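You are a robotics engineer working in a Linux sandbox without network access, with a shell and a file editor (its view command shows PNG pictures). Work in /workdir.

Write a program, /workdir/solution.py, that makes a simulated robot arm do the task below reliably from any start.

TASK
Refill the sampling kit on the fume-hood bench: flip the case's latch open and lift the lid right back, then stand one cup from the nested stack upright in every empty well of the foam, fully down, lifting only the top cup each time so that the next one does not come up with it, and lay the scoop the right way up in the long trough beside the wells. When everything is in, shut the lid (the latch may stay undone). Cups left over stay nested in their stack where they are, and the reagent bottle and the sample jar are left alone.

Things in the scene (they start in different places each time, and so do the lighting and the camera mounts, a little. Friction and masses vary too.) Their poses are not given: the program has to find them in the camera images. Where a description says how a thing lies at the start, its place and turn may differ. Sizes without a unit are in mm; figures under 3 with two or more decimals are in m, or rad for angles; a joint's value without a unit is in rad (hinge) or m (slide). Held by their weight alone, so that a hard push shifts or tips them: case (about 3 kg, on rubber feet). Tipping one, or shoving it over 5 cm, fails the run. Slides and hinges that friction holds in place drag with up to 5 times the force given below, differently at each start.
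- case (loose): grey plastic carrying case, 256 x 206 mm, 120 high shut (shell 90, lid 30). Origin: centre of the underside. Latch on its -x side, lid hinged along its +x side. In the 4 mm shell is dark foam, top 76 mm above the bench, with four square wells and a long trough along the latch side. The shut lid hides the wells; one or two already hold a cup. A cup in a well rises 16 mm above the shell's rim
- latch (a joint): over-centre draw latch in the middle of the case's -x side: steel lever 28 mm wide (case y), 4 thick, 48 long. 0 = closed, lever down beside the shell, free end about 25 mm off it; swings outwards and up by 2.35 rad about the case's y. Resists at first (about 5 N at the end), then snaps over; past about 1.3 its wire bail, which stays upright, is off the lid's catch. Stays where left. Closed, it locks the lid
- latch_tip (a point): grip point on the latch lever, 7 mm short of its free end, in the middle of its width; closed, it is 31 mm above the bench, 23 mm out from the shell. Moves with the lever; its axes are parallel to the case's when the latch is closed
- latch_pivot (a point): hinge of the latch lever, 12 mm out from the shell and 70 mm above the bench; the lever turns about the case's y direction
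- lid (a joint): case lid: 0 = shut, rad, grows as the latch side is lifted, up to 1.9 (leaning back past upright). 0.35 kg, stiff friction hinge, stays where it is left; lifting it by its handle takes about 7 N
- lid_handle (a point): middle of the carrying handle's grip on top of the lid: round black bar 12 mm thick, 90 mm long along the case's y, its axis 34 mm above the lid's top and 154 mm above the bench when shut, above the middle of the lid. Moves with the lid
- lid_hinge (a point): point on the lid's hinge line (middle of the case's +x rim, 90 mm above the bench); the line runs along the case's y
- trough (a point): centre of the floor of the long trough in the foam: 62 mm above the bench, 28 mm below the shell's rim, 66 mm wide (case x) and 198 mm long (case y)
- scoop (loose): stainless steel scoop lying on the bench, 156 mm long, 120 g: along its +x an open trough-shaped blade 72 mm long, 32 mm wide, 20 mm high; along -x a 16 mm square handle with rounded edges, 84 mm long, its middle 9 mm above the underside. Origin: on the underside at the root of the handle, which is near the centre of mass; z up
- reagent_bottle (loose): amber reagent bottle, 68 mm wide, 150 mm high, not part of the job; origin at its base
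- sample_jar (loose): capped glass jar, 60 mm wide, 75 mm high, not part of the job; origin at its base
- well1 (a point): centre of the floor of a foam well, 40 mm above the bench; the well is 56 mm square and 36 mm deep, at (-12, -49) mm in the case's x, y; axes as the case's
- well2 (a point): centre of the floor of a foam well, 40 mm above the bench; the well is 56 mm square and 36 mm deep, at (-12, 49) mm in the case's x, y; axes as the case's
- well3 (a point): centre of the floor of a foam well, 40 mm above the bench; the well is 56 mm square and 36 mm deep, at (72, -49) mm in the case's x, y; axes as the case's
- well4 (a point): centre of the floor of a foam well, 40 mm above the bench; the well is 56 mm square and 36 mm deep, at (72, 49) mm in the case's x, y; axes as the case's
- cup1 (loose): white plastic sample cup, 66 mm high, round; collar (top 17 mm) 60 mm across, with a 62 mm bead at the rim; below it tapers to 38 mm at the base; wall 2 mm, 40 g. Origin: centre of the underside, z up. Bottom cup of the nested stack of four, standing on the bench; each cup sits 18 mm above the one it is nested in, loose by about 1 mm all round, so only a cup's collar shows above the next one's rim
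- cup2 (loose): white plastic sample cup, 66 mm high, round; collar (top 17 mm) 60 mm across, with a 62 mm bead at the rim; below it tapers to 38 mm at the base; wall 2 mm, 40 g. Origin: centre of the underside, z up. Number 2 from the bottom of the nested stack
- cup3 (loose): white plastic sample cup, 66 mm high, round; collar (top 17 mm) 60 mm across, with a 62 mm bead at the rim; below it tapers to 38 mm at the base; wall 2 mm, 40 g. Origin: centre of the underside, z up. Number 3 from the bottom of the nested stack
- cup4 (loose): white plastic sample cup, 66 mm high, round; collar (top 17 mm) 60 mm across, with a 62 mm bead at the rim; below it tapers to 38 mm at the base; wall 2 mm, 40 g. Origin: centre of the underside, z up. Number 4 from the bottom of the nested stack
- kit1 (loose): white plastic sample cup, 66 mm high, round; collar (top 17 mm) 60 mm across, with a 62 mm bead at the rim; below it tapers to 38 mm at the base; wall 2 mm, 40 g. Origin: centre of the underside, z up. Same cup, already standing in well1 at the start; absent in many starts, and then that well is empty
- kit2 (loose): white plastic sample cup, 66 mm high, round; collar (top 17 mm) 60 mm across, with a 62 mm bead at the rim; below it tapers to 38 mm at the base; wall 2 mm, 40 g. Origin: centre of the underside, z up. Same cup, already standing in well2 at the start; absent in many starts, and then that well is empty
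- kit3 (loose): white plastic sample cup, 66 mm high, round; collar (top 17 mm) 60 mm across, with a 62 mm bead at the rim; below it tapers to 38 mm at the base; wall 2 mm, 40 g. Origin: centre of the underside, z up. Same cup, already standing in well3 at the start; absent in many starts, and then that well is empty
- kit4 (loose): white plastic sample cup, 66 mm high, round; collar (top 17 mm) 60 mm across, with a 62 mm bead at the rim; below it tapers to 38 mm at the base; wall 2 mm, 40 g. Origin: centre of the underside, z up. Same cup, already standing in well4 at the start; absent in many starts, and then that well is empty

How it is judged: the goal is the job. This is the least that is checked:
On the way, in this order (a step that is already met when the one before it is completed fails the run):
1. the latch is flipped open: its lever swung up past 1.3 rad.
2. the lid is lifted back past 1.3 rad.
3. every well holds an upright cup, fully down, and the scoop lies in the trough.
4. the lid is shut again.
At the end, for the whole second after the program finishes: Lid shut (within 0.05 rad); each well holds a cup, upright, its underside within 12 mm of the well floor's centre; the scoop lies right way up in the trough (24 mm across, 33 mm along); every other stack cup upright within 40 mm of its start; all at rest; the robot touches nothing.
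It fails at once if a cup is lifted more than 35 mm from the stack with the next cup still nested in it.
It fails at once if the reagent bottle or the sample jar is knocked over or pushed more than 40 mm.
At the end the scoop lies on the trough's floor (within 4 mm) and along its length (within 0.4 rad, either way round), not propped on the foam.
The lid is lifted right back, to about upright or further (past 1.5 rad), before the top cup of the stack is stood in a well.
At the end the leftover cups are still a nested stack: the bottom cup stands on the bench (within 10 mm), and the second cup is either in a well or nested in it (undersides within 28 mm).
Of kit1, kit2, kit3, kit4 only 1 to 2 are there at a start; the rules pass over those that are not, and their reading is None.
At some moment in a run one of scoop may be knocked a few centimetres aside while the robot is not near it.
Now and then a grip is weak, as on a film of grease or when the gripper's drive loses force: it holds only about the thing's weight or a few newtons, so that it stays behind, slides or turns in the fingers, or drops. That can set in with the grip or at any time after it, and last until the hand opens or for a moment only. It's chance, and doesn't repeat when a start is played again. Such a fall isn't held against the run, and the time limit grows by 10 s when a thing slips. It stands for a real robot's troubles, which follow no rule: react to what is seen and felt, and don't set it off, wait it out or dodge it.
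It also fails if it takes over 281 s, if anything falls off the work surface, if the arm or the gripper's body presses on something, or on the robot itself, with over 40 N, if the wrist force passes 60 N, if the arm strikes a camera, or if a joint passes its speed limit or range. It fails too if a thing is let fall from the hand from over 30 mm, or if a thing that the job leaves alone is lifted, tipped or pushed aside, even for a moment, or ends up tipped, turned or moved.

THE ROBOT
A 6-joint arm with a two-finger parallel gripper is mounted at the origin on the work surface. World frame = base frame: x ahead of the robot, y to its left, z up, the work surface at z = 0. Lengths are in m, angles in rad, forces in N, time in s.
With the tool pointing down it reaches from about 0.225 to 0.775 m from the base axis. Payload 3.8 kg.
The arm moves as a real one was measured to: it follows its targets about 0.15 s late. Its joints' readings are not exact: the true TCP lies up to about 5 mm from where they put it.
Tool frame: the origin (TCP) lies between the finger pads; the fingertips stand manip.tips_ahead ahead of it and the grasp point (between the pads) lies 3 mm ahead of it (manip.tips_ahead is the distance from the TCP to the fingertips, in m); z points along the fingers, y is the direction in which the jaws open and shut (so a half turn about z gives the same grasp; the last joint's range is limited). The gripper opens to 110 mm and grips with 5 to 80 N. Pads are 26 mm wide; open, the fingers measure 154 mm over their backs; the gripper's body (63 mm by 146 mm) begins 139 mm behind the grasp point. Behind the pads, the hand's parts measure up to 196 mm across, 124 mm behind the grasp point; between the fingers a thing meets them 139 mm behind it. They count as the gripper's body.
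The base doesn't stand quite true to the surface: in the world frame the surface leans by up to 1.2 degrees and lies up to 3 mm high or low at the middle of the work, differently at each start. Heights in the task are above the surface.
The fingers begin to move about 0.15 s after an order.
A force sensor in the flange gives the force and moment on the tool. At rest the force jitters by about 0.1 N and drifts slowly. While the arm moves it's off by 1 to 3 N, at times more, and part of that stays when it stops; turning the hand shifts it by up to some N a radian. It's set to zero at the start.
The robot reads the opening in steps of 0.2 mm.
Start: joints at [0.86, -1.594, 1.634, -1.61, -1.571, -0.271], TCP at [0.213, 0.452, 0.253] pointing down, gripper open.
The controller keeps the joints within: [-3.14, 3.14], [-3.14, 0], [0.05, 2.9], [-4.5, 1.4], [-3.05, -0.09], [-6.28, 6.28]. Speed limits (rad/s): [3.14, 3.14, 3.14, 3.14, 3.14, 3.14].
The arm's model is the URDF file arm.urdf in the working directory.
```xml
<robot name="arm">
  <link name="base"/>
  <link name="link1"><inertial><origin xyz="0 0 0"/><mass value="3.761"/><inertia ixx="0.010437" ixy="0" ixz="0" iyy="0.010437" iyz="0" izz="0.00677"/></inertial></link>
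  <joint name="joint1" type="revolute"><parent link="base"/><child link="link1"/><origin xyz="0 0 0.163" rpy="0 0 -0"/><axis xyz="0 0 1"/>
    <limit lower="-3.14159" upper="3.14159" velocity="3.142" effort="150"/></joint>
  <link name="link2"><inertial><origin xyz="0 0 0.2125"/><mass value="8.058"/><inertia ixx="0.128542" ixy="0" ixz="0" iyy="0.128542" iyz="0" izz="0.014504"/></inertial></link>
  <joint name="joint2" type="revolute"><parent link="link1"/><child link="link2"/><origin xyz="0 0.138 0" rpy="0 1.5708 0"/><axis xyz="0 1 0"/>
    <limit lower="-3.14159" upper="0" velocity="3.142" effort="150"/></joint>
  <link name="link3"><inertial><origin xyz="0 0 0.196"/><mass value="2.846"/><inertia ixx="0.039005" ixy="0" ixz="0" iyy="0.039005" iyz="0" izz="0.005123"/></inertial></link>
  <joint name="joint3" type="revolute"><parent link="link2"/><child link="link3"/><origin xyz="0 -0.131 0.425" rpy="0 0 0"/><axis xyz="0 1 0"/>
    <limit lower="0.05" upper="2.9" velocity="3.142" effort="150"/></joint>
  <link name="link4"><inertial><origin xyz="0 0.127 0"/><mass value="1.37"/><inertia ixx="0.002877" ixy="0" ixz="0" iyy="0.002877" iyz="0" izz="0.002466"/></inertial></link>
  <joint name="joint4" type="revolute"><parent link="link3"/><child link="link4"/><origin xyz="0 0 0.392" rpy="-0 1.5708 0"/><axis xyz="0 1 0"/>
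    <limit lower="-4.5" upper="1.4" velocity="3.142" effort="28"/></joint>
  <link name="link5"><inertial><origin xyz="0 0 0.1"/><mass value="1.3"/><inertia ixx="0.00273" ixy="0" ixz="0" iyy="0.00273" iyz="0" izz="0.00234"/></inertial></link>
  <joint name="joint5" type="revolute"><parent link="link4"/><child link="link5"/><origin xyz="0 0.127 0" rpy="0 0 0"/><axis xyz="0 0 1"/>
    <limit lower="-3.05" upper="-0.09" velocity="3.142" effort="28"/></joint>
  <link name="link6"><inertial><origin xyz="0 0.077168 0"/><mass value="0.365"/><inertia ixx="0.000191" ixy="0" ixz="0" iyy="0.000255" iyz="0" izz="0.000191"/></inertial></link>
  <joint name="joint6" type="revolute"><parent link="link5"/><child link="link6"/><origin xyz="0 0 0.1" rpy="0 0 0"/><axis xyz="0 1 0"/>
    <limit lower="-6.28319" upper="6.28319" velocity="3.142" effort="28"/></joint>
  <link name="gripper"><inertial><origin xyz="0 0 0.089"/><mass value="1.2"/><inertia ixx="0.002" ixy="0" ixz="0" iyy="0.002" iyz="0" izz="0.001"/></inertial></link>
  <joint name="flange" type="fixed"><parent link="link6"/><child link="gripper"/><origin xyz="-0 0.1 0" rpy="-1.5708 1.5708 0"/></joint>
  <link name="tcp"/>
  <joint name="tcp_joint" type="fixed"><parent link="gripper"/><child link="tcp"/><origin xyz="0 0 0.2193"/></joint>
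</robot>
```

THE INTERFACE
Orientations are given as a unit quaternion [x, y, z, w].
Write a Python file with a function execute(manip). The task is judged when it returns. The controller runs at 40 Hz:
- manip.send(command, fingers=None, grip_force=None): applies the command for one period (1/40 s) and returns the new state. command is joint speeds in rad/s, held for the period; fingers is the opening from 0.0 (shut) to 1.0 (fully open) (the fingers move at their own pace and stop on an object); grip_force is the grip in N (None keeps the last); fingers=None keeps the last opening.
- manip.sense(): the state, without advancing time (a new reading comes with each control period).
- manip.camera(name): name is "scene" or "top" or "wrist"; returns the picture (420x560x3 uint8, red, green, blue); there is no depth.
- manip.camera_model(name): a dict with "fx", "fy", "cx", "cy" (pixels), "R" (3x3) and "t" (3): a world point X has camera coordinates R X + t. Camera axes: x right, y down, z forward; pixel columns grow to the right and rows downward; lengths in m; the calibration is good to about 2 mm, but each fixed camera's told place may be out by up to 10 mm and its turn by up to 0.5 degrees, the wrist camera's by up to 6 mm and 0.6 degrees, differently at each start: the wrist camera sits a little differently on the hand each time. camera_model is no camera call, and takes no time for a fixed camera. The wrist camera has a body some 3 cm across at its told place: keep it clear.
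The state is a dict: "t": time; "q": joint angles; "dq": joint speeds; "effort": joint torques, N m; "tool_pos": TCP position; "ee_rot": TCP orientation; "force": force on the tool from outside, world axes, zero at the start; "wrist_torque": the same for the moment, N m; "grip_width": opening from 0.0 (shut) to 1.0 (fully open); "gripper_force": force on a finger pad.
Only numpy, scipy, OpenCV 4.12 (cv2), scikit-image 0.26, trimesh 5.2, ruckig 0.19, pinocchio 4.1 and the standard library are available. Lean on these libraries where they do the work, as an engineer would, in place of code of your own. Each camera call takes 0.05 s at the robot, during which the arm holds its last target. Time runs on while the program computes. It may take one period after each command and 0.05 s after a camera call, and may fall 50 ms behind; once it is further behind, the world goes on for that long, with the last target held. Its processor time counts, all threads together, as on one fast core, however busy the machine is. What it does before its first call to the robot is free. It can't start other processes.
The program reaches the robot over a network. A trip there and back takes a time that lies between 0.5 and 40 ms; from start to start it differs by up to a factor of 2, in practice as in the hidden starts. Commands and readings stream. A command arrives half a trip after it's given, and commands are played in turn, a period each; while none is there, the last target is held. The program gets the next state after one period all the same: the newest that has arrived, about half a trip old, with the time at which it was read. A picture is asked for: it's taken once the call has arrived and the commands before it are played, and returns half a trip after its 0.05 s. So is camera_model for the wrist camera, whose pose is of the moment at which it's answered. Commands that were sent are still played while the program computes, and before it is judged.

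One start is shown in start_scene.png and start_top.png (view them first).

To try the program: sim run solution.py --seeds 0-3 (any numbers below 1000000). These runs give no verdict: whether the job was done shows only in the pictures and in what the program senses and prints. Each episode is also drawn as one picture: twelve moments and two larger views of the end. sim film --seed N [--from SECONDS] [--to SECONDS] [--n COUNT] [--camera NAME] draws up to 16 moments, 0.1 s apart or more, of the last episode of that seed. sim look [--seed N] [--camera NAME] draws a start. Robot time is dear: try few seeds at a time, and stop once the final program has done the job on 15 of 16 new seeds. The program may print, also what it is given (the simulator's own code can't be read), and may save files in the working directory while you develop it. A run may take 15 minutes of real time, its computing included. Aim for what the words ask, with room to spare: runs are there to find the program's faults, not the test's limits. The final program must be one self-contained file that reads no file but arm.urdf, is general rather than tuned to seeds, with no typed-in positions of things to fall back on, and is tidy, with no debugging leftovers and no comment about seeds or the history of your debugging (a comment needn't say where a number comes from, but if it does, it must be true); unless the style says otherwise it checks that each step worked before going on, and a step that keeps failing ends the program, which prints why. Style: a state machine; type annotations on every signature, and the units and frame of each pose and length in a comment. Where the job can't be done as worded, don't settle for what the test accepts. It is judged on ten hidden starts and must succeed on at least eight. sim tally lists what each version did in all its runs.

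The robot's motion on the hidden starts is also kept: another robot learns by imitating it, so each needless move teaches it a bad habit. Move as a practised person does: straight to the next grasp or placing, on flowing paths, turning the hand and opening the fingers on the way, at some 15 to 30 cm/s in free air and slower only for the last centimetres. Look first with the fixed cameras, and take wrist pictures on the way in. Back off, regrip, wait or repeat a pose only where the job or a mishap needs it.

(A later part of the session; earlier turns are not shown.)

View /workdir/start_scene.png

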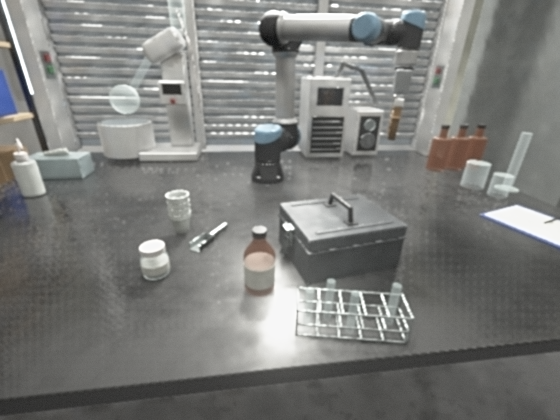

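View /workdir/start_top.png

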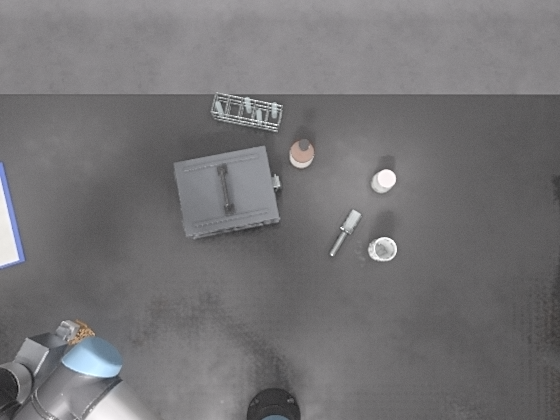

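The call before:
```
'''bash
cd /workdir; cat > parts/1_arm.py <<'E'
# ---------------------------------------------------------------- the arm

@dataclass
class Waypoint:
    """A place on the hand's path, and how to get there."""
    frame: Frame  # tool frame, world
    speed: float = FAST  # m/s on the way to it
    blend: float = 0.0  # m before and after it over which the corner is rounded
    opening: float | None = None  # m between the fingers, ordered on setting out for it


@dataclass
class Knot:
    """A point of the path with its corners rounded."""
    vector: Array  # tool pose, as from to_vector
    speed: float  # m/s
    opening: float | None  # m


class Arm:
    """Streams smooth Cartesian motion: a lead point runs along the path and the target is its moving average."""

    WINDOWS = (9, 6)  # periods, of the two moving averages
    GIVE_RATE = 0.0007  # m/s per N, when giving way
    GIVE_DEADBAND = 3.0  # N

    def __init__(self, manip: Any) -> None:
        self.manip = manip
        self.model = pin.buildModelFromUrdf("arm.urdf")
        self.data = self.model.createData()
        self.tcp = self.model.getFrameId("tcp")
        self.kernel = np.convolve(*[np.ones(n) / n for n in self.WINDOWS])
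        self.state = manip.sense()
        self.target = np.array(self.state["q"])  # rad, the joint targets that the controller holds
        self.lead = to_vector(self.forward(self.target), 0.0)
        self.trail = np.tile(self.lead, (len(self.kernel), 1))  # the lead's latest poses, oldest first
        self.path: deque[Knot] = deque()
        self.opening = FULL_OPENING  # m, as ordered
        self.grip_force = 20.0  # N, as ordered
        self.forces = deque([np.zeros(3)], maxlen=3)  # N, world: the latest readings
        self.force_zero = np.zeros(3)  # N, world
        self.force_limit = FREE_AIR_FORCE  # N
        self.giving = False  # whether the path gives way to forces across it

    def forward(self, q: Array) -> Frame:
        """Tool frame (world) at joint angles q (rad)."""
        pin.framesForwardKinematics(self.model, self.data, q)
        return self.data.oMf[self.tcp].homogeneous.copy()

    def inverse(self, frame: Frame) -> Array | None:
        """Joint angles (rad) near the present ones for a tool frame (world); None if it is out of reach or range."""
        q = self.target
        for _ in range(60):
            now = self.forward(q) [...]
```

        matched = trust[np.abs(offsets - jac @ update) < 1.5].sum() / max(np.isfinite(strengths).sum(), 0.5 * len(trust))
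    return Fit(nudged(prior, change), float(matched))


'''+s[b:]
s=s.replace("    best = moves[","    move = moves[").replace("@ best / scale","@ move / scale")
s=s.replace('''        count = max(round(length / spacing), 2)
        points += [start + (end - start) * (i + 1) / (count + 1) for i in range(count)]''','''        count = max(round(length / spacing), 1)
        points += [start + (end - start) * (i + 1) / (count + 1) for i in range(count)]''')
open('../parts/4_fit.py','w').write(s)
sub('0_head.py','Any, Callable, Sequence','Any, Callable, Iterable, Sequence')
sub('5_grasps.py','''def backed(tool: Frame, distance: float) -> Frame:
    """The tool frame drawn back along its fingers (m)."""
    return tool @ shift(z=-distance)


''','''def run_in(grasp: Frame, distance: float, blend: float, opening: float) -> list[Waypoint]:
    """Waypoints that swing into line `distance` m behind a grasp (world) and slow down for its last 2 cm."""
    return [Waypoint(backed(grasp, distance), FAST, blend, opening), Waypoint(backed(grasp, 0.02), BRISK),
            Waypoint(grasp, SLOW)]


''')
sub('5_grasps.py','''    def distance(self, points: Array) -> Array:
        """Distance (m) to each of the world points (n, 3), negative inside."""
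        gaps = np.c_[''','''    def corners(self, margin: float) -> Array:
        """World points (m) whose convex hull holds the post with this margin (m)."""
        ring = circle(self.radius + margin, 0, 0).points[::6] + [*self.centre, 0]
        return np.vstack([ring, ring + (self.height + margin) * UP])

    def distance(self, points: Array) -> Array:
        """Distance (m) to each of the world points (n, 3), negative inside."""
        gaps = np.c_[''')
sub('5_grasps.py','''def scoop_grasp(''','''def cup_grasps(cup: Frame, yaw: float) -> list[Frame]:
    """Tool frames (world) across the collar of a cup (world), best first; yaw (rad) is the heading preferred.

    A cup on its side is taken with the hand leaning towards its rim, so that a quarter turn stands it up.
    """
    rim, axis = cup[:3, 3], cup[:3, 2]
    tilt = np.arccos(np.clip(axis[2], -1, 1))
    if tilt < 0.3:
        return [shift(*rim) @ shift(z=TIPS_AHEAD - CUP_GRIP_DEPTH) @ turn(z=yaw + off) @ DOWN
                for off in (0, 0.4, -0.4, 0.8, -0.8, 1.2, -1.2, 1.57)]
    collar = shift(*rim - 0.008 * axis) @ turn(z=np.arctan2(axis[1], axis[0]))
    return [backed(collar @ turn(y=lean) @ DOWN, TIPS_AHEAD - np.interp(tilt - lean, [0, 0.6], [0.003, 0.012]))
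            for lean in np.minimum([0.7, 0.55, 0.4, 0.25], tilt)]


def cup_in_hand(tool: Frame, cup: Frame) -> Frame:
    """A cup's frame (world) in the tool frame, turned about its axis so that its y axis lies along the jaws."""
    held = np.linalg.inv(tool) @ cup
    return held @ turn(z=np.arctan2(held[1, 0], -held[1, 1]))


def scoop_grasp(''')
sub('0_head.py','CUP_LYING_TILT =','''CUP_GRIP_DEPTH = 0.011  # of collar between the pads; the next cup's rim is CUP_PITCH down
CUP_LYING_TILT =''')
E
cat > ../parts/6_job.py <<'E'


# ---------------------------------------------------------------- what is where

class Bench:
    """What is known of the things on the bench, in the world frame, and how each is sighted anew.

    Each sight_* method takes a wrist view, updates the thing, and returns the rigid change (world) from where
    it was thought to be to where it is; or None if it does not show.
    """

    def __init__(self, top: View, tcp: Array) -> None:
        """Find everything in the first top picture; tcp (m, world) is where the fingers are."""
        self.first_top = top
        self.case = fit_outline(top, top.log_grey(), LID_OUTLINE, search_case(top),
                                [0.01, 0.01, 1e-4, 1e-4, 1e-4, 0.05], 0.006, 0.08).frame
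        self.stack = shift(*search_stack(top))  # the top cup's frame
        self.stack_count = STACK_CUPS
        score, self.scoop = search_scoop(top, WORK_CENTRE, 0.36, 0.0)
        if score < 0.5:
            raise JobFailed("the scoop is not to be seen")
        self.bottle, self.jar = search_bottle(top, tcp), search_jar(top)  # m, as the top camera has them
        self.landmarks: dict[str, tuple[Array, Array]] = {}  # a place, and the top camera's error there (m)
        self.filled: list[bool] | None = None  # per well, once they have been seen
        self.interior_sighted = False
        self.latch_angle = self.lid_angle = 0.0  # rad

    def top_error(self, place: Array) -> Array:
        """What to add (m, world) to the top camera's reading near a place (m); its z is the bench's height."""
        if not self.landmarks:
            return np.zeros(3)
        weights = [1 / (np.linalg.norm((at - place)[:2]) + 0.01) for at, _ in self.landmarks.values()]
        return np.average([error for _, error in self.landmarks.values()], axis=0, weights=weights)

    def over_case(self, place: Array) -> bool:
        """Whether a world point (m) is over the case's shell."""
        return bool(np.all(np.abs(apply(np.linalg.inv(self.case), place)[:2]) < CASE_HALF))

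    def seat(self, well: int) -> Frame:
        """The frame (world) of a cup that is fully down in this well."""
        return self.case @ shift(*WELLS[well]) @ shift(z=CUP_HEIGHT)

    def well_of(self, cup: Frame) -> int | None:
        """The well in which a cup (world) stands fully down, if any."""
        for well in range(len(WELLS)):
            if cup[2, 2] > 0.96 and np.linalg.norm((cup - self.seat(well))[:3, 3]) < 0.009:
                return well
        return None

    def in_trough(self, scoop: Frame) -> bool:
        """Whether a scoop (world) lies along the trough's floor."""
        local = np.linalg.inv(self.case) @ scoop
        middle = apply(local, [(SCOOP_BLADE - SCOOP_HANDLE) / 2, 0, 0])
        return bool(np.all(np.abs(middle - TROUGH) < [0.019, 0.023, 0.008]) and abs(local[1, 0]) > 0.95)

    def posts(self) -> list[Post]:
        """The bottle, the jar, the stack and the cups in the wells."""
        bottle, jar = (place[:2] + self.top_error(place)[:2] for place in (self.bottle, self.jar))
        ground = self.top_error(self.bottle)[2]
        cups = [self.stack] + [self.seat(well) for well, full in enumerate(self.filled or []) if full]
        return [Post(bottle, BOTTLE_RADIUS, ground + 0.100), Post(bottle, 0.028, ground + 0.118),
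                Post(bottle, 0.017, ground + BOTTLE_HEIGHT), Post(jar, JAR_RADIUS, ground + JAR_HEIGHT),
                *(Post(cup[:2, 3], CUP_RADIUS, cup[2, 3]) for cup in cups)]

    def obstacles(self, target: Array) -> list[Post | Block]:
        """What the hand must keep clear of, with the case open, when it reaches for a thing at target (m, world)."""
        blocks = [Block(self.case @ shift(-0.155, 0, 0.095), (0.027, 0.022, 0.035)),
                  Block(self.case @ lid_frame(self.lid_angle) @ shift(z=0.105), (0.132, 0.107, 0.015))]
        if not self.over_case(target):
            blocks.append(Block(self.case @ shift(z=SHELL_TOP / 2), (0.132, 0.107, SHELL_TOP / 2)))
        return [*blocks, *(post for post in self.posts() if np.linalg.norm(post.centre - target[:2]) > 0.02)]

    def cruise_height(self, start: Frame, end: Frame, hang: float, radius: float) -> float:
        """TCP height (m, world) from start to end, for a load of this radius that hangs this far below it (m)."""
        line = np.linspace(start[:2, 3], end[:2, 3], 16)
        tops = [post.height for post in self.posts()
                if np.linalg.norm(line - post.centre, axis=1).min() < post.radius + radius + 0.015]
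        return max([self.case[2, 3] + 0.13, *tops]) + 0.015 + hang

    def move_case(self, fit: Fit, needed: float) -> Frame | None:
        """Take a fit of the case if at least this share of it is matched; returns the change (world)."""
        DBG('case fit', fit.matched)
        if fit.matched < needed:
            return None
        change, self.case = fit.frame @ np.linalg.inv(self.case), fit.frame
        return change

    def sight_shut_case(self, view: View) -> Frame | None:
        """The shut lid. The first sighting also shows how far out the top camera is."""
        first, was = "case" not in self.landmarks, apply(self.case, HANDLE)
        sigma = [0.01, 0.01, 0.008, 0.01, 0.01, 0.02] if first else [0.004, 0.004, 0.003, 0.005, 0.005, 0.015]
        change = self.move_case(fit_outline(view, view.log_grey(), lid_outline(view, self.case), self.case, sigma,
                                            0.025 if first else 0.01, 0.07), 0.35)
        if first and change is not None:
            error = apply(self.case, HANDLE) - was
            self.landmarks["case"] = was, error
            self.stack, self.scoop = shift(*error) @ self.stack, shift(*error) @ self.scoop
        return change

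    def sight_lever(self, view: View) -> Frame:
        """The latch's lever. Steel may show no edges; then the lid's sighting stands."""
        outline = LEVER_OUTLINE.moved(lever_frame(self.latch_angle))
        fit = fit_outline(view, view.log_grey(), outline, self.case, [0.002, 0.002, 0.001, 1e-4, 1e-4, 1e-4], 0.004, 0.07)
        change = self.move_case(fit, 0.45)
        return np.eye(4) if change is None else change

    def sight_interior(self, view: View) -> Frame | None:
        """The open case, which opening the lid may have shifted."""
        change = self.move_case(fit_outline(view, view.light(), interior_outline(self.filled), self.case,
                                            [0.006, 0.006, 0.002, 0.004, 0.004, 0.02], 0.015, 0.15), 0.35)
        if change is None:
            return np.eye(4) if self.interior_sighted else None
        self.interior_sighted = True
        return change

    def sight_stack(self, view: View) -> Frame | None:
        """The top cup's rim. Its size in the picture gives its height, and so the number of cups."""
        first = "stack" not in self.landmarks
        priors = [self.stack] if first else [shift(z=CUP_PITCH * more) @ self.stack for more in (0, 1)]
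        fit = best(fit_outline(view, view.light(), RIM_OUTLINE, prior, [0.01, 0.01, 0.015, 1e-4, 1e-4, 1e-4],
                               0.03 if first else 0.012, 0.5) for prior in priors)
        rim, was = fit.frame[:3, 3], self.stack[:3, 3]
        DBG('rim fit', fit.matched, rim)
        if fit.matched < 0.45:
            return None
        if first:
            self.landmarks["stack"] = rim, rim - was + self.top_error(was)
        else:
            self.stack_count += round((rim[2] - was[2]) / CUP_PITCH)
        self.stack = shift(*rim)
        return shift(*rim - was)

    def sight_scoop(self, view: View) -> Frame | None:
        """The scoop, near where it was or knocked aside."""
        place = self.scoop[:3, 3]
        found = search_scoop(view, place, 0.08, place[2])[1]
        sigma = (0.006, 0.15) if self.over_case(place) else (0.0015, 0.001)
        fit = best(fit_scoop(view, prior, *sigma) for prior in (self.scoop, found))
        DBG('scoop fit', fit.matched, fit.frame[:3, 3])
        if fit.matched < 0.4:
            return None
        change, self.scoop = fit.frame @ np.linalg.inv(self.scoop), fit.frame
        return change

    def spot_scoop(self, top: View, half: float) -> bool:
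        """Look for the scoop on the bench, within `half` m of where it was, in an uncorrected top picture."""
        score, scoop = search_scoop(top, self.scoop[:2, 3], half, 0.0)
        DBG('scoop top', score, (shift(*self.top_error(scoop[:3, 3])) @ scoop - self.scoop)[:3, 3] * 1e3)
        if score > 0.8:
            self.scoop = shift(*self.top_error(scoop[:3, 3])) @ scoop
        return score > 0.8

    def count_cups(self, top: View) -> None:
        """See which wells hold a cup, in an uncorrected top picture of the open case."""
        grey, undo = top.log_grey(), shift(*-self.top_error(self.case[:3, 3]))
        foam = np.percentile(top.rectify(grey, undo @ self.case @ shift(z=FOAM_TOP), 0.004, 22), 30)
        levels = [np.median(top.rectify(grey, undo @ self.seat(well), 0.004, 5)) - foam for well in range(len(WELLS))]
        DBG('wells', np.array(levels))
        if min(levels) > 0.3:
            raise StepFailed("no empty well shows in the top picture")
        self.filled = [bool(level > 0.3) for level in levels]

    def measure_latch(self, view: View) -> None:
        """Find the latch's angle in a wrist view."""
        grey, angles = view.log_grey(), np.linspace(0, 2.35, 20)
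        matches = [snap_outline(view, grey, LEVER_OUTLINE.moved(lever_frame(angle)), self.case,
                                [0.001, 0.001, 0.0005, 1e-4, 1e-4, 1e-4], self.case, 0.12).matched for angle in angles]
        DBG('latch', np.array(matches).round(2))
        self.latch_angle = float(angles[np.argmax(matches)])

    def measure_lid(self, view: View) -> bool:
        """Find the lid's angle, near the one last known, in a wrist view; returns whether the lid shows."""
        grey, fits = view.log_grey(), []
        for angle in np.unique(np.clip(self.lid_angle + np.linspace(-0.2, 0.2, 9), 0, 1.9)):
            lid = self.case @ lid_frame(angle)
            outline = lid_outline(view, lid, -1 if angle < 0.8 else 0).moved(shift(*-HINGE))
            fits.append(fit_outline(view, grey, outline, lid @ shift(*HINGE),
                                    [0.003, 0.003, 0.002, 0.005, 0.04, 0.01], 0.005, 0.07))
        fit = best(fits)
        tilt = np.linalg.inv(self.case) @ fit.frame
        DBG('lid', self.lid_angle, np.arctan2(tilt[0, 2], tilt[0, 0]), np.array([f.matched for f in fits]).round(2))
        if fit.matched > 0.3:
            self.lid_angle = max(float(np.arctan2(tilt[0, 2], tilt[0, 0])), 0.0)
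        return fit.matched > 0.3

    def fit_fallen_cup(self, view: View, pixel: Array) -> Fit:
        """The cup seen at this pixel of a wrist view: upright, leaning, lying or upside down."""
        if self.over_case(view.point_at(pixel, self.case[2, 3] + SHELL_TOP)):
            floors = (WELLS[0, 2], 0), (WELLS[0, 2] + CUP_PITCH, 0), (FOAM_TOP, 0), (0.06, 0.7), (FOAM_TOP, CUP_LYING_TILT)
            rests, slack = [(self.case[2, 3] + floor, tilt) for floor, tilt in floors], (0.008, 0.2)
        else:
            ground = self.top_error(view.point_at(pixel, 0.03))[2]
            rests, slack = [(ground, tilt) for tilt in (0, CUP_LYING_TILT, np.pi)], (0.001, 0.01)
        fits = []
        for floor, tilt in rests:
            attitude = turn(y=tilt) @ shift(z=0.028)
            middle = view.point_at(pixel, floor - apply(attitude, CUP_POINTS)[:, 2].min())
            for yaw in np.arange(0, 2 * np.pi, 0.5) if 0 < tilt < np.pi else [0.0]:
                fits.append(fit_loose_cup(view, shift(*middle) @ turn(z=yaw) @ attitude, loose_cup_sigma(tilt, *slack)))
        return best(fits)


def loose_cup_sigma(tilt: float, height: float, lean: float) -> list[float]:
    """Sigmas (cup frame) of a cup at this tilt (rad), whose height (m) and tilt (rad) are known to these sigmas."""
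    if 0.3 < tilt < np.pi - 0.3:
        return [height, 0.01, 0.01, 0.3, lean, 1e-4]
    return [0.01, 0.01, max(height, 0.002), 0.01, 0.01, 1e-4]


# ---------------------------------------------------------------- the job

class Step(Enum):
    """The states of the job. The two FIND steps are entered only after a mishap."""
    UNLATCH = auto()
    OPEN_LID = auto()
    FETCH_CUP = auto()
    PLACE_CUP = auto()
    FIND_CUP = auto()
    FETCH_SCOOP = auto()
    PLACE_SCOOP = auto()
    FIND_SCOOP = auto()
    SHUT_LID = auto()
    DONE = auto()


@dataclass(frozen=True)
class Pinch:
    """How a thing is gripped."""
    name: str
    size: float  # m between the pads
    force: float  # N
    approach: float  # m, the opening on the way in
    release: float  # m, the opening that lets it go


LEVER = Pinch("the latch", 0.028, 15.0, 0.042, 0.038)
BAR = Pinch("the lid's handle", 0.012, 22.0, 0.030, 0.027)
CUP = Pinch("the cup", 2 * CUP_RADIUS, 12.0, 0.078, 0.075)
SCOOP = Pinch("the scoop", 0.016, 25.0, 0.034, 0.026)

MAX_TRIES = 5
LATCH_OPEN = 1.95  # rad


class Job:
    """The state machine. Each step returns the next one, and leaves its retreat for that step to flow out of."""

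    def __init__(self, manip: Any) -> None:
        self.arm = Arm(manip)
        self.eyes = Eyes(manip, self.arm)
        self.bench = Bench(self.eyes.top(), self.arm.frame[:3, 3])
        self.lid_grip = self.choose_lid_grip()
        self.retreat: list[Waypoint] = []
        self.handle_left: Frame | None = None  # tool frame (world) at which the open lid's handle was let go
        self.picked = np.eye(4)  # tool frame (world) at which the load was gripped
        self.held = np.eye(4)  # the load's frame, in the tool frame
        self.fallen_cup: Frame | None = None  # cup frame (world) of a cup that is neither stacked nor in a well
        self.lost_at = np.zeros(3)  # m, world: where to look for a dropped load

    def run(self) -> None:
        """Do the steps until the job is done or one of them keeps failing."""
        steps = {Step.UNLATCH: (self.unlatch, self.recover_latch),
                 Step.OPEN_LID: (self.open_lid, lambda: self.recover_lid(Step.OPEN_LID)),
                 Step.FETCH_CUP: (self.fetch_cup, self.recover_cup_grasp),
                 Step.PLACE_CUP: (self.place_cup, lambda: self.recover_load(CUP, Step.PLACE_CUP, Step.FIND_CUP)),
                 Step.FIND_CUP: (self.find_cup, lambda: Step.FIND_CUP),
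                 Step.FETCH_SCOOP: (self.fetch_scoop, self.recover_scoop_grasp),
                 Step.PLACE_SCOOP: (self.place_scoop, lambda: self.recover_load(SCOOP, Step.PLACE_SCOOP, Step.FIND_SCOOP)),
                 Step.FIND_SCOOP: (self.find_scoop, lambda: Step.FIND_SCOOP),
                 Step.SHUT_LID: (self.shut_lid, lambda: self.recover_lid(Step.SHUT_LID))}
        step, failed = Step.UNLATCH, False
        failures: Counter[Step] = Counter()
        while step is not Step.DONE:
            attempt, recover = steps[step]
            try:
                step, failed = (recover if failed else attempt)(), False
                DBG('next', step.name)
            except StepFailed as failure:
                print(f"{step.name}: {failure}")
                self.stop()
                failed = True
                failures[step] += 1
                if failures[step] >= MAX_TRIES:
                    raise JobFailed(f"{step.name} failed {MAX_TRIES} times, the last because {failure}") from failure

    # ---- moves that the steps share

    def stop(self) -> None:
        """Stop after a failure, and take the load off whatever the hand has met."""
        arm = self.arm
        arm.halt(touching=np.linalg.norm(arm.force) > 8)
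        arm.giving, arm.force_limit, self.retreat = False, np.inf, []
        arm.wait(0.2)
        arm.force_limit = WORKING_FORCE + 10

    def set_out(self, waypoints: Sequence[Waypoint]) -> None:
        """Start along the pending retreat and on through these waypoints."""
        self.arm.plan([*self.retreat, *waypoints])
        self.arm.tare()
        self.arm.giving, self.arm.force_limit, self.retreat = False, FREE_AIR_FORCE, []

    def holds(self, pinch: Pinch) -> bool:
        """Whether the gap between the soft pads fits this thing."""
        return pinch.size - 0.008 < self.arm.width < pinch.size + 0.004

    def follow(self, until: Callable[[], bool], load: Pinch | None = None, within: float = 0.003) -> bool:
        """Arm.run, failing if the load leaves the fingers."""
        stopped = self.arm.run(lambda: (load is not None and not self.holds(load)) or until(), within)
        if load is not None and not self.holds(load):
            raise StepFailed(f"{load.name} slipped")
        return stopped

    def sight(self, place: Frame, distance: float, locate: Callable[[View], Frame | None], what: str,
              load: Pinch | None = None) -> Frame:
        """Take a wrist picture in passing, `distance` m short of a place (world) on the path, and steer by it.

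        locate is one of Bench's sight_* methods; its change (world) is returned.
        """
        arm = self.arm
        distances = deque([np.inf], maxlen=2)

        def near() -> bool:
            distances.append(arm.distance_to(place))
            return distances[1] < distance or distances[0] < distances[1] - 0.001 < 1.5 * distance

        self.follow(near, load)
        change = locate(self.eyes.wrist())
        if change is None:
            rest = list(arm.path)
            arm.halt()
            arm.wait(0.3)
            change = locate(self.eyes.wrist())
            if change is None:
                raise StepFailed(f"{what} does not show in the wrist picture")
            arm.path.extend(rest)
        DBG(what, (change @ place - place)[:3, 3] * 1e3)
        arm.correct(change)
        return change

    def arrive(self, goal: Frame, limit: float, slack: float, load: Pinch | None = None) -> None:
        """Finish the path to goal (world). A touch of `limit` N ends it: well enough within `slack` m of the goal."""
        arm = self.arm
        self.follow(lambda: arm.distance_to(goal) < 0.06, load)
        arm.tare()
        arm.force_limit = WORKING_FORCE
        if self.follow(lambda: np.linalg.norm(arm.force) > limit, load, within=0.0035):
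            DBG('touch', arm.force, arm.distance_to(goal))
            if arm.distance_to(goal) > slack:
                raise StepFailed(f"something is in the way, {arm.distance_to(goal) * 1000:.0f} mm short")
            arm.halt(touching=True)

    def grip(self, pinch: Pinch) -> None:
        """Close the fingers and check that they meet the thing."""
        self.arm.move_fingers(0.0, pinch.force)
        DBG('grip', pinch.name, self.arm.width * 1e3, self.arm.force)
        if not self.holds(pinch):
            raise StepFailed(f"the fingers closed to {self.arm.width * 1000:.0f} mm on {pinch.name}")

    def let_go(self, pinch: Pinch) -> None:
        """Open the fingers just enough."""
        DBG('let go', self.arm.force)
        self.arm.move_fingers(pinch.release, pinch.force)

    def back_off(self, pinch: Pinch, distance: float) -> None:
        """After a mishap, open the fingers and draw the hand back (m) for a fresh look."""
        if self.arm.width < pinch.release:
            self.let_go(pinch)
        self.arm.plan([Waypoint(backed(self.arm.aim, distance), BRISK)])
        self.arm.run(within=0.002)

    def carry(self, pinch: Pinch, goal: Frame, height: float, straight: float, way_up: Array) -> None:
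        """Lift the load and set out to put it down at goal (tool frame, world), cruising at this height (m).

        The first `straight` m are along the unit vector way_up (world). A grip that is felt to fade ends the lift.
        """
        arm, start = self.arm, self.arm.aim
        rise = max(height - start[2, 3], 0.0) / way_up[2]
        last = min(0.012, goal[2, 3])
        self.set_out([Waypoint(shift(*min(0.012, rise) * way_up) @ start, SLOW),
                      Waypoint(shift(*rise * way_up) @ start, 0.22, min(0.06, rise - straight)),
                      Waypoint(raised(goal, height), FAST, 0.04), Waypoint(shift(z=2.5 * last) @ goal, BRISK),
                      Waypoint(shift(z=last / 2) @ goal, SLOW), Waypoint(goal, CREEP)])

        def fading() -> bool:
            return arm.state["gripper_force"] < 0.5 * pinch.force

        self.follow(lambda: fading() or arm.distance_to(self.picked) > 0.02, pinch)
        if arm.distance_to(self.picked) <= 0.02:
            raise StepFailed(f"the grip on {pinch.name} faded")

    def look_down_on(self, place: Array) -> View:
        """Rise, with the fingers wide open, to where the wrist camera sees a place (m, world) and all around it."""
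        arm = self.arm
        level = turn(z=heading(self.bench.case)) @ DOWN
        tool = shift(*place[:2], 0.27) @ level @ shift(x=0.05)
        if self.bench.over_case(place):
            tool = self.bench.case @ shift(0.01, 0, 0.29) @ DOWN
        while not arm.at_ease(tool):
            reach = np.linalg.norm(tool[:2, 3])
            tool = shift(*tool[:2, 3] / reach * (0.02 if reach < 0.45 else -0.02)) @ tool
        up = raised(arm.aim, max(arm.aim[2, 3], 0.2))
        self.set_out([Waypoint(up, 0.22, 0.04), Waypoint(tool, opening=FULL_OPENING)])
        arm.run(within=0.001)
        arm.move_fingers(FULL_OPENING, 20.0)
        return self.eyes.wrist()

    # ---- the latch

    def unlatch(self) -> Step:
        """Pinch the lever and swing it up."""
        arm, bench, side = self.arm, self.bench, self.lid_grip.side
        roll = self.choose_latch_roll()
        grasp = bench.case @ lever_grasp(bench.latch_angle, roll)
        if "case" in bench.landmarks:
            self.set_out(run_in(grasp, 0.07, 0.03, LEVER.approach))
        else:
            overhead = bench.case @ shift(-0.03, 0, 0.27) @ turn(z=side * 1.1) @ DOWN
            self.set_out([Waypoint(overhead, blend=0.08), *run_in(grasp, 0.14, 0.05, LEVER.approach)])
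            grasp = self.sight(overhead, 0.055, bench.sight_shut_case, "the case") @ grasp
            grasp = self.sight(grasp, 0.1, bench.sight_lever, "the latch") @ grasp
        self.arrive(grasp, 8.0, 0.006)
        self.grip(LEVER)
        angles = np.linspace(bench.latch_angle, LATCH_OPEN, 20)[1:]
        arm.plan([Waypoint(bench.case @ lever_grasp(angle, roll), SLOW) for angle in angles])
        arm.giving = True
        self.follow(lambda: False, LEVER, within=0.004)
        bench.latch_angle = LATCH_OPEN
        self.let_go(LEVER)
        self.retreat = [Waypoint(backed(arm.aim, 0.1), blend=0.05)]
        return Step.OPEN_LID

    def choose_latch_roll(self) -> float:
        """The least sideways lean (rad) that keeps the hand off the bottle, the jar and the stack at the latch."""
        hand, posts = hand_points(LEVER.approach), self.bench.posts()

        def room_for(roll: float) -> float:
            swing = [self.bench.case @ lever_grasp(angle, roll) for angle in np.linspace(0, LATCH_OPEN, 6)]
            return clearance([*swing, backed(swing[0], 0.04), backed(swing[0], 0.08)], hand, posts)

        roll, room = first_clear((0, -0.15, 0.15, -0.3, 0.3, -0.42, 0.42), room_for, 0.012)
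        DBG('latch roll', roll, room)
        if room < -0.002:
            raise JobFailed("the latch cannot be reached without pushing a thing that is to be left alone")
        return roll

    def recover_latch(self) -> Step:
        """Let go, and see where the lever has stayed."""
        if "case" not in self.bench.landmarks:
            return Step.UNLATCH
        self.arm.move_fingers(LEVER.approach, LEVER.force)
        self.back_off(LEVER, 0.17 - self.arm.aim[2, 3])
        self.bench.measure_latch(self.eyes.wrist())
        if self.bench.latch_angle < 1.6:
            return Step.UNLATCH
        self.retreat = [Waypoint(backed(self.arm.aim, 0.04), blend=0.02)]
        return Step.OPEN_LID

    # ---- the lid

    def choose_lid_grip(self) -> LidGrip:
        """The widest opening, and then the least lean, that the arm can follow at ease."""
        case = self.bench.case
        side = 1 if np.linalg.inv(case)[1, 3] > 0 else -1
        for widest, elbow in ((1.8, 0.55), (1.72, 0.55), (1.64, 0.45), (1.6, 0.35)):
            for lean in (0.25, 0.35, 0.45, 0.55, 0.62, 0.68):
                grip = LidGrip(widest, lean, side)
                if self.arm.at_ease(case @ backed(grip.grasp(widest), 0.055), elbow):
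                    DBG(grip)
                    return grip
        raise JobFailed("the opened lid's handle would be out of reach")

    def swing_lid(self, goal: float) -> None:
        """Grip the handle and carry the lid to this angle (rad), giving way to the hinge's true arc."""
        arm, bench = self.arm, self.bench
        self.grip(BAR)
        offset = (arm.aim - bench.case @ self.lid_grip.grasp(bench.lid_angle))[:3, 3]
        waypoints = []
        for share in np.linspace(0, 1, 25)[1:]:
            angle = bench.lid_angle + share * (goal - bench.lid_angle)
            waypoints.append(Waypoint(shift(*offset * (1 - share)) @ bench.case @ self.lid_grip.grasp(angle),
                                      BRISK if angle > 0.16 else SLOW))
        arm.plan(waypoints)
        arm.giving = True

        def track() -> bool:
            bar = apply(np.linalg.inv(bench.case) @ arm.frame, [0, 0, 0.003]) - HINGE
            shut = HANDLE - HINGE
            bench.lid_angle = max(np.arctan2(bar[2], -bar[0]) - np.arctan2(shut[2], -shut[0]), 0.0)
            return False

        self.follow(track, BAR, within=0.004)
        DBG('swing', np.array([np.linalg.norm(l[2]['force'] - arm.force_zero) for l in arm.manip.log[-88::8]]).round(), (arm.aim - waypoints[-1].frame)[:3, 3] * 1e3)

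    def open_lid(self) -> Step:
        """Take the handle and lift the lid right back."""
        arm, bench = self.arm, self.bench
        grasp = bench.case @ self.lid_grip.grasp(bench.lid_angle)
        from_latch = bool(self.retreat)
        self.set_out(run_in(grasp, 0.08 if from_latch else 0.05, 0.04, LEVER.release if from_latch else BAR.approach))
        if from_latch:
            grasp = self.sight(grasp, 0.09, bench.sight_shut_case, "the lid") @ grasp
        self.arrive(grasp, 10.0, 0.008)
        self.swing_lid(self.lid_grip.widest)
        self.let_go(BAR)
        self.handle_left = arm.aim
        behind, before = self.lid_grip.detour()
        self.retreat = [Waypoint(backed(arm.aim, 0.055), BRISK, 0.025), Waypoint(bench.case @ behind, blend=0.07),
                        Waypoint(bench.case @ before, blend=0.1)]
        return Step.FETCH_CUP

    def shut_lid(self) -> Step:
        """Go round the lid, take the handle, bring the lid down onto the shell and see that it is shut."""
        arm, bench = self.arm, self.bench
        if self.handle_left is None:
            grasp, way_round = bench.case @ self.lid_grip.grasp(bench.lid_angle), []
        else:
            behind, before = self.lid_grip.detour()
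            grasp, way_round = self.handle_left, [Waypoint(bench.case @ before, blend=0.1), Waypoint(bench.case @ behind, blend=0.07)]
        self.set_out([*way_round, *run_in(grasp, 0.055, 0.025, BAR.approach)])
        self.follow(lambda: arm.distance_to(grasp) < 0.07)
        self.handle_left = None
        self.arrive(grasp, 10.0, 0.008)
        self.swing_lid(-0.025)
        self.let_go(BAR)
        self.set_out([Waypoint(backed(arm.aim, 0.07), BRISK, opening=0.034)])
        arm.run()
        if bench.measure_lid(self.eyes.wrist()) and bench.lid_angle > 0.035:
            raise StepFailed(f"the lid is still open by {bench.lid_angle:.2f} rad")
        return Step.DONE

    def recover_lid(self, step: Step) -> Step:
        """Let go of the handle, and see where the lid has stayed."""
        bench = self.bench
        near = self.arm.distance_to(bench.case @ self.lid_grip.grasp(bench.lid_angle)) < 0.05
        self.back_off(BAR, 0.055 if near else 0.01)
        bench.measure_lid(self.eyes.wrist())
        return step

    # ---- the cups

    def fetch_cup(self) -> Step:
        """Take the stack's top cup, or a fallen one, by its collar."""
        arm, bench = self.arm, self.bench
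        stacked = self.fallen_cup is None
        cup = bench.stack if stacked else self.fallen_cup
        hand, obstacles = hand_points(CUP.approach), bench.obstacles(cup[:3, 3])

        def room_for(tool: Frame) -> float:
            tools = [tool, backed(tool, 0.05), backed(tool, 0.1)]
            return clearance(tools, hand, obstacles) if arm.at_ease(tools[0]) and arm.at_ease(tools[2]) else -np.inf

        grasp, room = first_clear(cup_grasps(cup, heading(bench.case)), room_for, 0.015)
        DBG('room', room)
        if room < -0.003:
            raise JobFailed("the cup cannot be reached without pushing something")
        approach = run_in(grasp, max(0.09, 0.205 - grasp[2, 3]), 0.06, CUP.approach)
        self.set_out(approach)
        grasp = self.sight(grasp, 0.11, bench.sight_stack if stacked else self.sight_fallen_cup, "the cup") @ grasp
        self.arrive(grasp, 6.0, 0.004)
        if stacked:
            top = self.eyes.top()
            if bench.filled is None:
                bench.count_cups(top)
            bench.spot_scoop(top, 0.1)
        self.grip(CUP)
        self.picked = arm.aim
        self.held = cup_in_hand(self.picked, bench.stack if stacked else self.fallen_cup)
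        if stacked:
            self.check_top_cup_only()
            bench.stack, bench.stack_count = shift(z=-CUP_PITCH) @ bench.stack, bench.stack_count - 1
        self.fallen_cup = None
        return Step.PLACE_CUP

    def check_top_cup_only(self) -> None:
        """Before lifting, see that the fingertips end above the next cup's rim."""
        view = self.eyes.wrist()
        fit = fit_outline(view, view.light(), RIM_OUTLINE, self.bench.stack, [0.003, 0.003, 0.006, 1e-4, 1e-4, 1e-4], 0.004, 0.5)
        depth = fit.frame[2, 3] - (self.arm.frame[2, 3] - TIPS_AHEAD)
        DBG('depth', depth * 1e3, fit.matched)
        if fit.matched > 0.5 and depth > CUP_PITCH - 0.0015:
            raise StepFailed("the fingers reach down to the next cup")

    def sight_fallen_cup(self, view: View) -> Frame | None:
        """Refit the fallen cup on the way in; returns the change (world) of its place and heading."""
        was = self.fallen_cup
        tilt = float(np.arccos(was[2, 2]))
        fit = fit_loose_cup(view, was, loose_cup_sigma(tilt, 0.003, 0.02))
        DBG('fallen fit', fit.matched)
        if fit.matched < 0.45:
            return None
        turned = wrap(np.arctan2(*fit.frame[1::-1, 2]) - np.arctan2(*was[1::-1, 2])) if tilt > 0.3 else 0.0
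        change = shift(*fit.frame[:3, 3]) @ turn(z=turned) @ shift(*-was[:3, 3])
        self.fallen_cup = change @ was
        return change

    def recover_cup_grasp(self) -> Step:
        """Let go and draw back; a fallen cup, which may have rolled, is looked for again."""
        cup = self.bench.stack if self.fallen_cup is None else self.fallen_cup
        self.back_off(CUP, max(0.11 - self.arm.distance_to(cup), 0.01))
        self.lost_at = cup[:3, 3]
        return Step.FETCH_CUP if self.fallen_cup is None else Step.FIND_CUP

    def place_cup(self) -> Step:
        """Lift the cup clear, carry it over, stand it in an empty well and see that it is down."""
        arm, bench = self.arm, self.bench
        well = bench.filled.index(False)
        goal = bench.seat(well) @ shift(z=0.0025) @ np.linalg.inv(self.held)
        height = bench.cruise_height(arm.aim, goal, CUP_HEIGHT + TIPS_AHEAD - CUP_GRIP_DEPTH, CUP_RADIUS)
        self.carry(CUP, goal, height, CUP_HEIGHT - CUP_PITCH + 0.004, UP)

        def locate(view: View) -> Frame | None:
            view.hide(apply(view.camera @ np.linalg.inv(self.eyes.mount) @ self.held, 1.1 * CUP_POINTS))
            return bench.sight_interior(view)

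        goal = self.sight(raised(goal, height), 0.045 if WELLS[well, 0] < 0 else 0.08, locate, "the well", CUP) @ goal
        self.arrive(goal, 7.0, 0.012, CUP)
        self.let_go(CUP)
        view = self.eyes.wrist()
        fit = fit_outline(view, view.light(), RIM_OUTLINE, bench.seat(well), [0.005, 0.005, 0.008, 1e-4, 1e-4, 1e-4], 0.008, 0.5)
        DBG('cup in well', fit.matched, (np.linalg.inv(bench.seat(well)) @ fit.frame)[:3, 3] * 1e3)
        if fit.matched < 0.4 or bench.well_of(fit.frame) != well:
            raise StepFailed("the cup is not seen to be down in its well")
        bench.filled[well] = True
        self.retreat = [Waypoint(raised(arm.aim, bench.case[2, 3] + 0.19), 0.22, 0.045)]
        return self.after_cup()

    def after_cup(self) -> Step:
        """The step that follows when no cup is astray."""
        self.fallen_cup = None
        if all(self.bench.filled):
            return Step.FETCH_SCOOP
        if self.bench.stack_count == 0:
            raise JobFailed("the stack is used up")
        return Step.FETCH_CUP

    def recover_load(self, pinch: Pinch, place: Step, find: Step) -> Step:
        """After a failed carry: regrip a load that has hardly moved, try again with one that is held, else seek it."""
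        arm = self.arm
        if self.holds(pinch) and arm.distance_to(self.picked) < 0.035:
            arm.plan([Waypoint(self.picked, SLOW)])
            arm.run(lambda: arm.force[2] > 8, within=0.001)
            arm.halt(touching=True)
            self.let_go(pinch)
            arm.plan([Waypoint(self.picked, SLOW)])
            arm.run(within=0.001)
            self.grip(pinch)
        if self.holds(pinch):
            return place
        self.lost_at = arm.frame[:3, 3]
        if arm.width < pinch.release:
            self.let_go(pinch)
        return find

    def find_cup(self) -> Step:
        """Find a cup that was dropped: back in the stack, down in a well, or anywhere else."""
        bench = self.bench
        view = self.look_down_on(self.lost_at)
        count = bench.stack_count
        if np.linalg.norm((self.lost_at - bench.stack[:3, 3])[:2]) < 0.08 and bench.sight_stack(view) is not None:
            if bench.stack_count > count:
                return self.after_cup()
        masked = View(view.image, view.intrinsics, view.camera)
        masked.hidden = view.hidden.copy()
        for post in bench.posts():
            masked.hide(post.corners(0.003))
        pixel = search_white_blob(masked, np.r_[self.lost_at[:2], 0.03])
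        fit = None if pixel is None else bench.fit_fallen_cup(view, pixel)
        DBG('fallen', pixel, fit and (fit.matched, fit.frame[:3, 2:].T))
        if fit is None or fit.matched < 0.45:
            self.lost_at = self.spot_fallen_cup()
            raise StepFailed("the dropped cup is not in the wrist picture")
        well = bench.well_of(fit.frame)
        if well is not None and not bench.filled[well]:
            bench.filled[well] = True
            return self.after_cup()
        if fit.frame[2, 2] < -0.5:
            raise JobFailed("the dropped cup stands upside down")
        self.fallen_cup = fit.frame
        return Step.FETCH_CUP

    def spot_fallen_cup(self) -> Array:
        """Where to look next (m, world): at a new white blob in the top picture, or else where the arm hides it."""
        bench, joints = self.bench, self.arm.link_origins()
        top = self.eyes.top(bench.top_error(self.lost_at))
        for post in bench.posts():
            top.hide(post.corners(0.008))
        ball = circle(0.1, 0, 0).points
        for one, other in zip(joints, joints[1:]):
            top.hide(np.vstack([one + ball, other + ball]))
        pixel = search_white_blob(top, np.r_[self.lost_at[:2], 0.03], bench.first_top)
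        return 0.8 * self.lost_at if pixel is None else top.point_at(pixel, 0.03)

    # ---- the scoop

    def fetch_scoop(self) -> Step:
        """Take the scoop by its handle, as near the root and as squarely as its neighbours allow."""
        arm, bench = self.arm, self.bench
        if self.retreat:
            bench.spot_scoop(self.eyes.top(), 0.1)
        hand, obstacles = hand_points(SCOOP.approach), bench.obstacles(bench.scoop[:3, 3])
        midway = heading(bench.case) + self.lid_grip.side * np.pi / 4
        way = 0.0 if abs(wrap(heading(bench.scoop) - midway)) < np.pi / 2 else np.pi
        options = sorted(((along, pitch, roll) for along in (0.017, 0.035, 0.052) for pitch in (0, 0.35, -0.35)
                          for roll in (0, 0.18, -0.18, 0.35, -0.35)),
                         key=lambda option: 20 * option[0] + 0.8 * abs(option[1]) + 2 * abs(option[2]))

        def room_for(option: tuple[float, float, float]) -> float:
            tools = [backed(bench.scoop @ scoop_grasp(*option, way), distance) for distance in (0, 0.04, 0.08, 0.16)]
            return clearance(tools, hand, obstacles) if arm.at_ease(tools[0]) and arm.at_ease(tools[3]) else -np.inf

        (along, pitch, roll), room = first_clear(options, room_for, 0.012)
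        DBG('scoop grasp', along, pitch, roll, way, room)
        if room < -0.003:
            raise JobFailed("the scoop cannot be reached without pushing something")
        planned = bench.scoop @ scoop_grasp(along, pitch, roll, way)
        self.set_out(run_in(planned, 0.16, 0.05, SCOOP.approach))
        change = self.sight(planned, 0.13, bench.sight_scoop, "the scoop")
        grasp = change @ planned
        if np.linalg.norm((grasp - planned)[:3, 3]) > 0.025 or abs(heading(change)) > 0.3:
            raise StepFailed("the scoop has moved")
        self.arrive(grasp, 6.0, 0.007)
        self.grip(SCOOP)
        self.picked = arm.aim
        self.held = np.linalg.inv(scoop_grasp(along, pitch, 0.0, way))
        return Step.PLACE_SCOOP

    def recover_scoop_grasp(self) -> Step:
        """Let go, and look for the scoop afresh."""
        self.back_off(SCOOP, max(0.12 - self.arm.distance_to(self.bench.scoop), 0.01))
        self.lost_at = self.bench.scoop[:3, 3]
        return Step.FIND_SCOOP

    def place_scoop(self) -> Step:
        """Carry the scoop over, lay it on the trough's floor and see that it lies there."""
        arm, bench = self.arm, self.bench
        yaw = self.lid_grip.side * np.pi / 2 * np.sign(self.held[0, 0])
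        bed = bench.case @ shift(*TROUGH) @ shift(x=0.002) @ turn(z=yaw) @ shift(x=(SCOOP_HANDLE - SCOOP_BLADE) / 2)
        goal = shift(z=0.002) @ bed @ np.linalg.inv(self.held)
        height = bench.cruise_height(arm.aim, goal, 0.04, SCOOP_HANDLE + 0.03)
        self.carry(SCOOP, goal, height, 0.1, -arm.aim[:3, 2])
        self.arrive(goal, 14.0, 0.008, SCOOP)
        self.let_go(SCOOP)
        fit = fit_scoop(self.eyes.wrist(), bed, 0.001)
        DBG('scoop in trough', fit.matched, (np.linalg.inv(bed) @ fit.frame)[:3, 3] * 1e3)
        if fit.matched < 0.25 or not bench.in_trough(fit.frame):
            raise StepFailed("the scoop is not seen to lie in the trough")
        self.retreat = [Waypoint(raised(arm.aim, bench.case[2, 3] + 0.2), 0.22, 0.05)]
        return Step.SHUT_LID

    def find_scoop(self) -> Step:
        """Find a scoop that was dropped or knocked aside: on the bench, in the trough, or on top of the kit."""
        bench = self.bench
        view = self.look_down_on(self.lost_at)
        floors = [(bench.top_error(self.lost_at)[2], 0.0015, 0.001)]
        if np.linalg.norm((self.lost_at - bench.case[:3, 3])[:2]) < 0.22:
            floors += [(bench.case[2, 3] + TROUGH[2], 0.002, 0.001), (bench.case[2, 3] + 0.085, 0.01, 0.2)]
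        fit = best(fit_scoop(view, search_scoop(view, self.lost_at, 0.14, floor)[1], *sigma) for floor, *sigma in floors)
        hollow = snap_outline(view, view.log_grey(0.5), HOLLOW_OUTLINE, fit.frame, [3e-4] * 3 + [1e-4] * 3, fit.frame, 0.04)
        DBG('found scoop', fit.matched, fit.frame[:3, 3], hollow.matched)
        if fit.matched < 0.45:
            spotted = bench.spot_scoop(self.eyes.top(), 0.35)
            self.lost_at = bench.scoop[:3, 3] if spotted else 0.8 * self.lost_at
            raise StepFailed("no scoop that lies flat is in the wrist picture")
        bench.scoop = fit.frame
        if hollow.matched < 0.2:
            self.lost_at = fit.frame[:3, 3]
            raise StepFailed("the scoop does not look the right way up")
        return Step.SHUT_LID if bench.in_trough(fit.frame) else Step.FETCH_SCOOP


def DBG(*a):
    print('%6.2f' % CLOCK(), *[np.round(x, 3) if isinstance(x, (float, np.ndarray)) else x for x in a])


CLOCK = lambda: 0.0


def execute(manip: Any) -> None:
    """Entry point."""
    try:
        Job(manip).run()
        print("The kit is refilled and its lid is shut.")
    except JobFailed as failure:
        print(f"Stopped: {failure}")
E
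cd ..; ./build.sh; sed -i 's/^from solution import \*/from solution import *\nfrom scipy.spatial.transform import Rotation/; s/s.eyes.fixed(n)/s.eyes.top()/' dev/lib.py
sed -i "s/    try: solution/    solution.CLOCK=lambda: m.sense()['t']\n    try: solution/" dev/run.py
cd dev; cat > t16.py <<'E'
from lib import *
import solution
for n in ('r_16262','r_9612','r_11411','r_5394'):
    R=Replay(n); print(n); b=Bench(R.view(1),R.arm.frame[:3,3])
    b.sight_shut_case(R.view(2)); b.sight_lever(R.view(3)); b.measure_latch(R.view(3)); print(b.latch_angle); b.latch_angle=0; b.sight_shut_case(R.view(4)); b.sight_stack(R.view(5)); b.count_cups(R.view(6))
    v=R.view(8); v.hide(apply(v.camera@np.linalg.inv(R.eyes.mount)@shift(z=.011)@DOWN,1.1*CUP_POINTS)); b.sight_interior(v)
    k=[i for i,p in enumerate(R.P) if p['name']=='wrist' and abs(p['b']['grip_width']*110-36)<1.5][0]
    b.spot_scoop(R.view(6),.1); v=R.view(k); t=time.time(); b.sight_scoop(v); print('t',time.time()-t)
    print('hollow',snap_outline(v, v.log_grey(0.5), HOLLOW_OUTLINE, b.scoop, [3e-4] * 3 + [1e-4] * 3, b.scoop, 0.04).matched)
    b.lid_angle=1.55 if n=='r_16262' else 1.7; b.measure_lid(R.view(k+4))
    if n!='r_9612': b.lid_angle=0; b.measure_lid(R.view(-1))
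    f=fit_loose_cup(R.view(5),b.stack,loose_cup_sigma(0,.003,.02)); print(f.matched)
E
python3 t16.py
```

```text
r_16262
  0.00 case fit 0.745
  0.00 case fit 0.735
  0.00 latch [0.65 0.62 0.48 0.46 0.36 0.26 0.23 0.22 0.24 0.21 0.28 0.26 0.28 0.5  0.5  0.42 0.23 0.3  0.46 0.78]
2.35
  0.00 case fit 0.778
  0.00 rim fit 0.956 [ 0.465 -0.37   0.126]
  0.00 wells [ 0.799 -0.486 -0.264 -0.087]
  0.00 case fit 0.752
  0.00 scoop top 1.17 [ 3.726 -2.995 -2.078]
  0.00 scoop fit 0.62 [ 0.545 -0.076  0.009]
t 0.12088227272033691
hollow 0.5694444444444444
  0.00 lid 1.55 1.612 [0.18 0.22 0.28 0.34 0.37 0.69 0.71 0.33 0.33]
  0.00 lid 0 0.004 [0.73 0.51 0.38 0.21 0.21]
0.8888888888888888
r_9612
  0.00 case fit 0.692
  0.00 case fit 0.783
  0.00 latch [0.75 0.56 0.4  0.27 0.21 0.22 0.15 0.19 0.15 0.19 0.2  0.22 0.2  0.26 0.47 0.3  0.41 0.45 0.55 0.69]
0.0
  0.00 case fit 0.554
  0.00 rim fit 0.889 [ 0.593 -0.286  0.126]
  0.00 wells [-0.235 -0.183  0.703 -0.122]
  0.00 case fit 0.671
  0.00 scoop top 1.072 [ 0.439 -4.259  0.21 ]
  0.00 scoop fit 0.539 [ 0.566 -0.05   0.006]
t 0.12250471115112305
hollow 0.7916666666666666
  0.00 lid 1.7 1.774 [0.1  0.14 0.17 0.25 0.36 0.53 0.59 0.47 0.24]
0.9333333333333333
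r_11411
  0.00 case fit 0.82
  0.00 case fit 0.857
  0.00 latch [0.75 0.54 0.46 0.45 0.38 0.38 0.31 0.3  0.32 0.31 0.33 0.32 0.3  0.49 0.49 0.37 0.38 0.39 0.66 0.61]
0.0
  0.00 case fit 0.701
  0.00 rim fit 0.878 [ 0.414 -0.159  0.119]
  0.00 wells [ 0.671 -0.279  0.687 -0.154]
  0.00 case fit 0.654
  0.00 scoop top 1.164 [-1.007  1.885 -1.014]
  0.00 scoop fit 0.693 [ 0.629 -0.044  0.   ]
t 0.08664870262145996
hollow 0.7083333333333334
  0.00 lid 1.7 1.763 [0.18 0.21 0.25 0.39 0.55 0.7  0.72 0.25 0.23]
  0.00 lid 0 0.002 [0.68 0.52 0.34 0.41 0.16]
0.9111111111111111
r_5394
  0.00 case fit 0.683
  0.00 case fit 0.75
  0.00 latch [0.75 0.78 0.53 0.42 0.36 0.39 0.34 0.37 0.33 0.38 0.39 0.38 0.37 0.47 0.29 0.4  0.23 0.34 0.44 0.55]
0.1236842105263158
  0.00 case fit 0.765
  0.00 rim fit 0.867 [ 0.512 -0.235  0.129]
  0.00 wells [-0.311 -0.34   0.703  0.667]
  0.00 case fit 0.761
  0.00 scoop top 1.175 [ 4.315 -8.748  3.228]
  0.00 scoop fit 0.629 [ 0.441 -0.07   0.008]
t 0.09503459930419922
hollow 0.694966752865617
  0.00 lid 1.7 1.792 [0.22 0.25 0.26 0.29 0.4  0.63 0.66 0.28 0.34]
  0.00 lid 0 -0.002 [0.65 0.68 0.36 0.24 0.18]
0.9111111111111111
```

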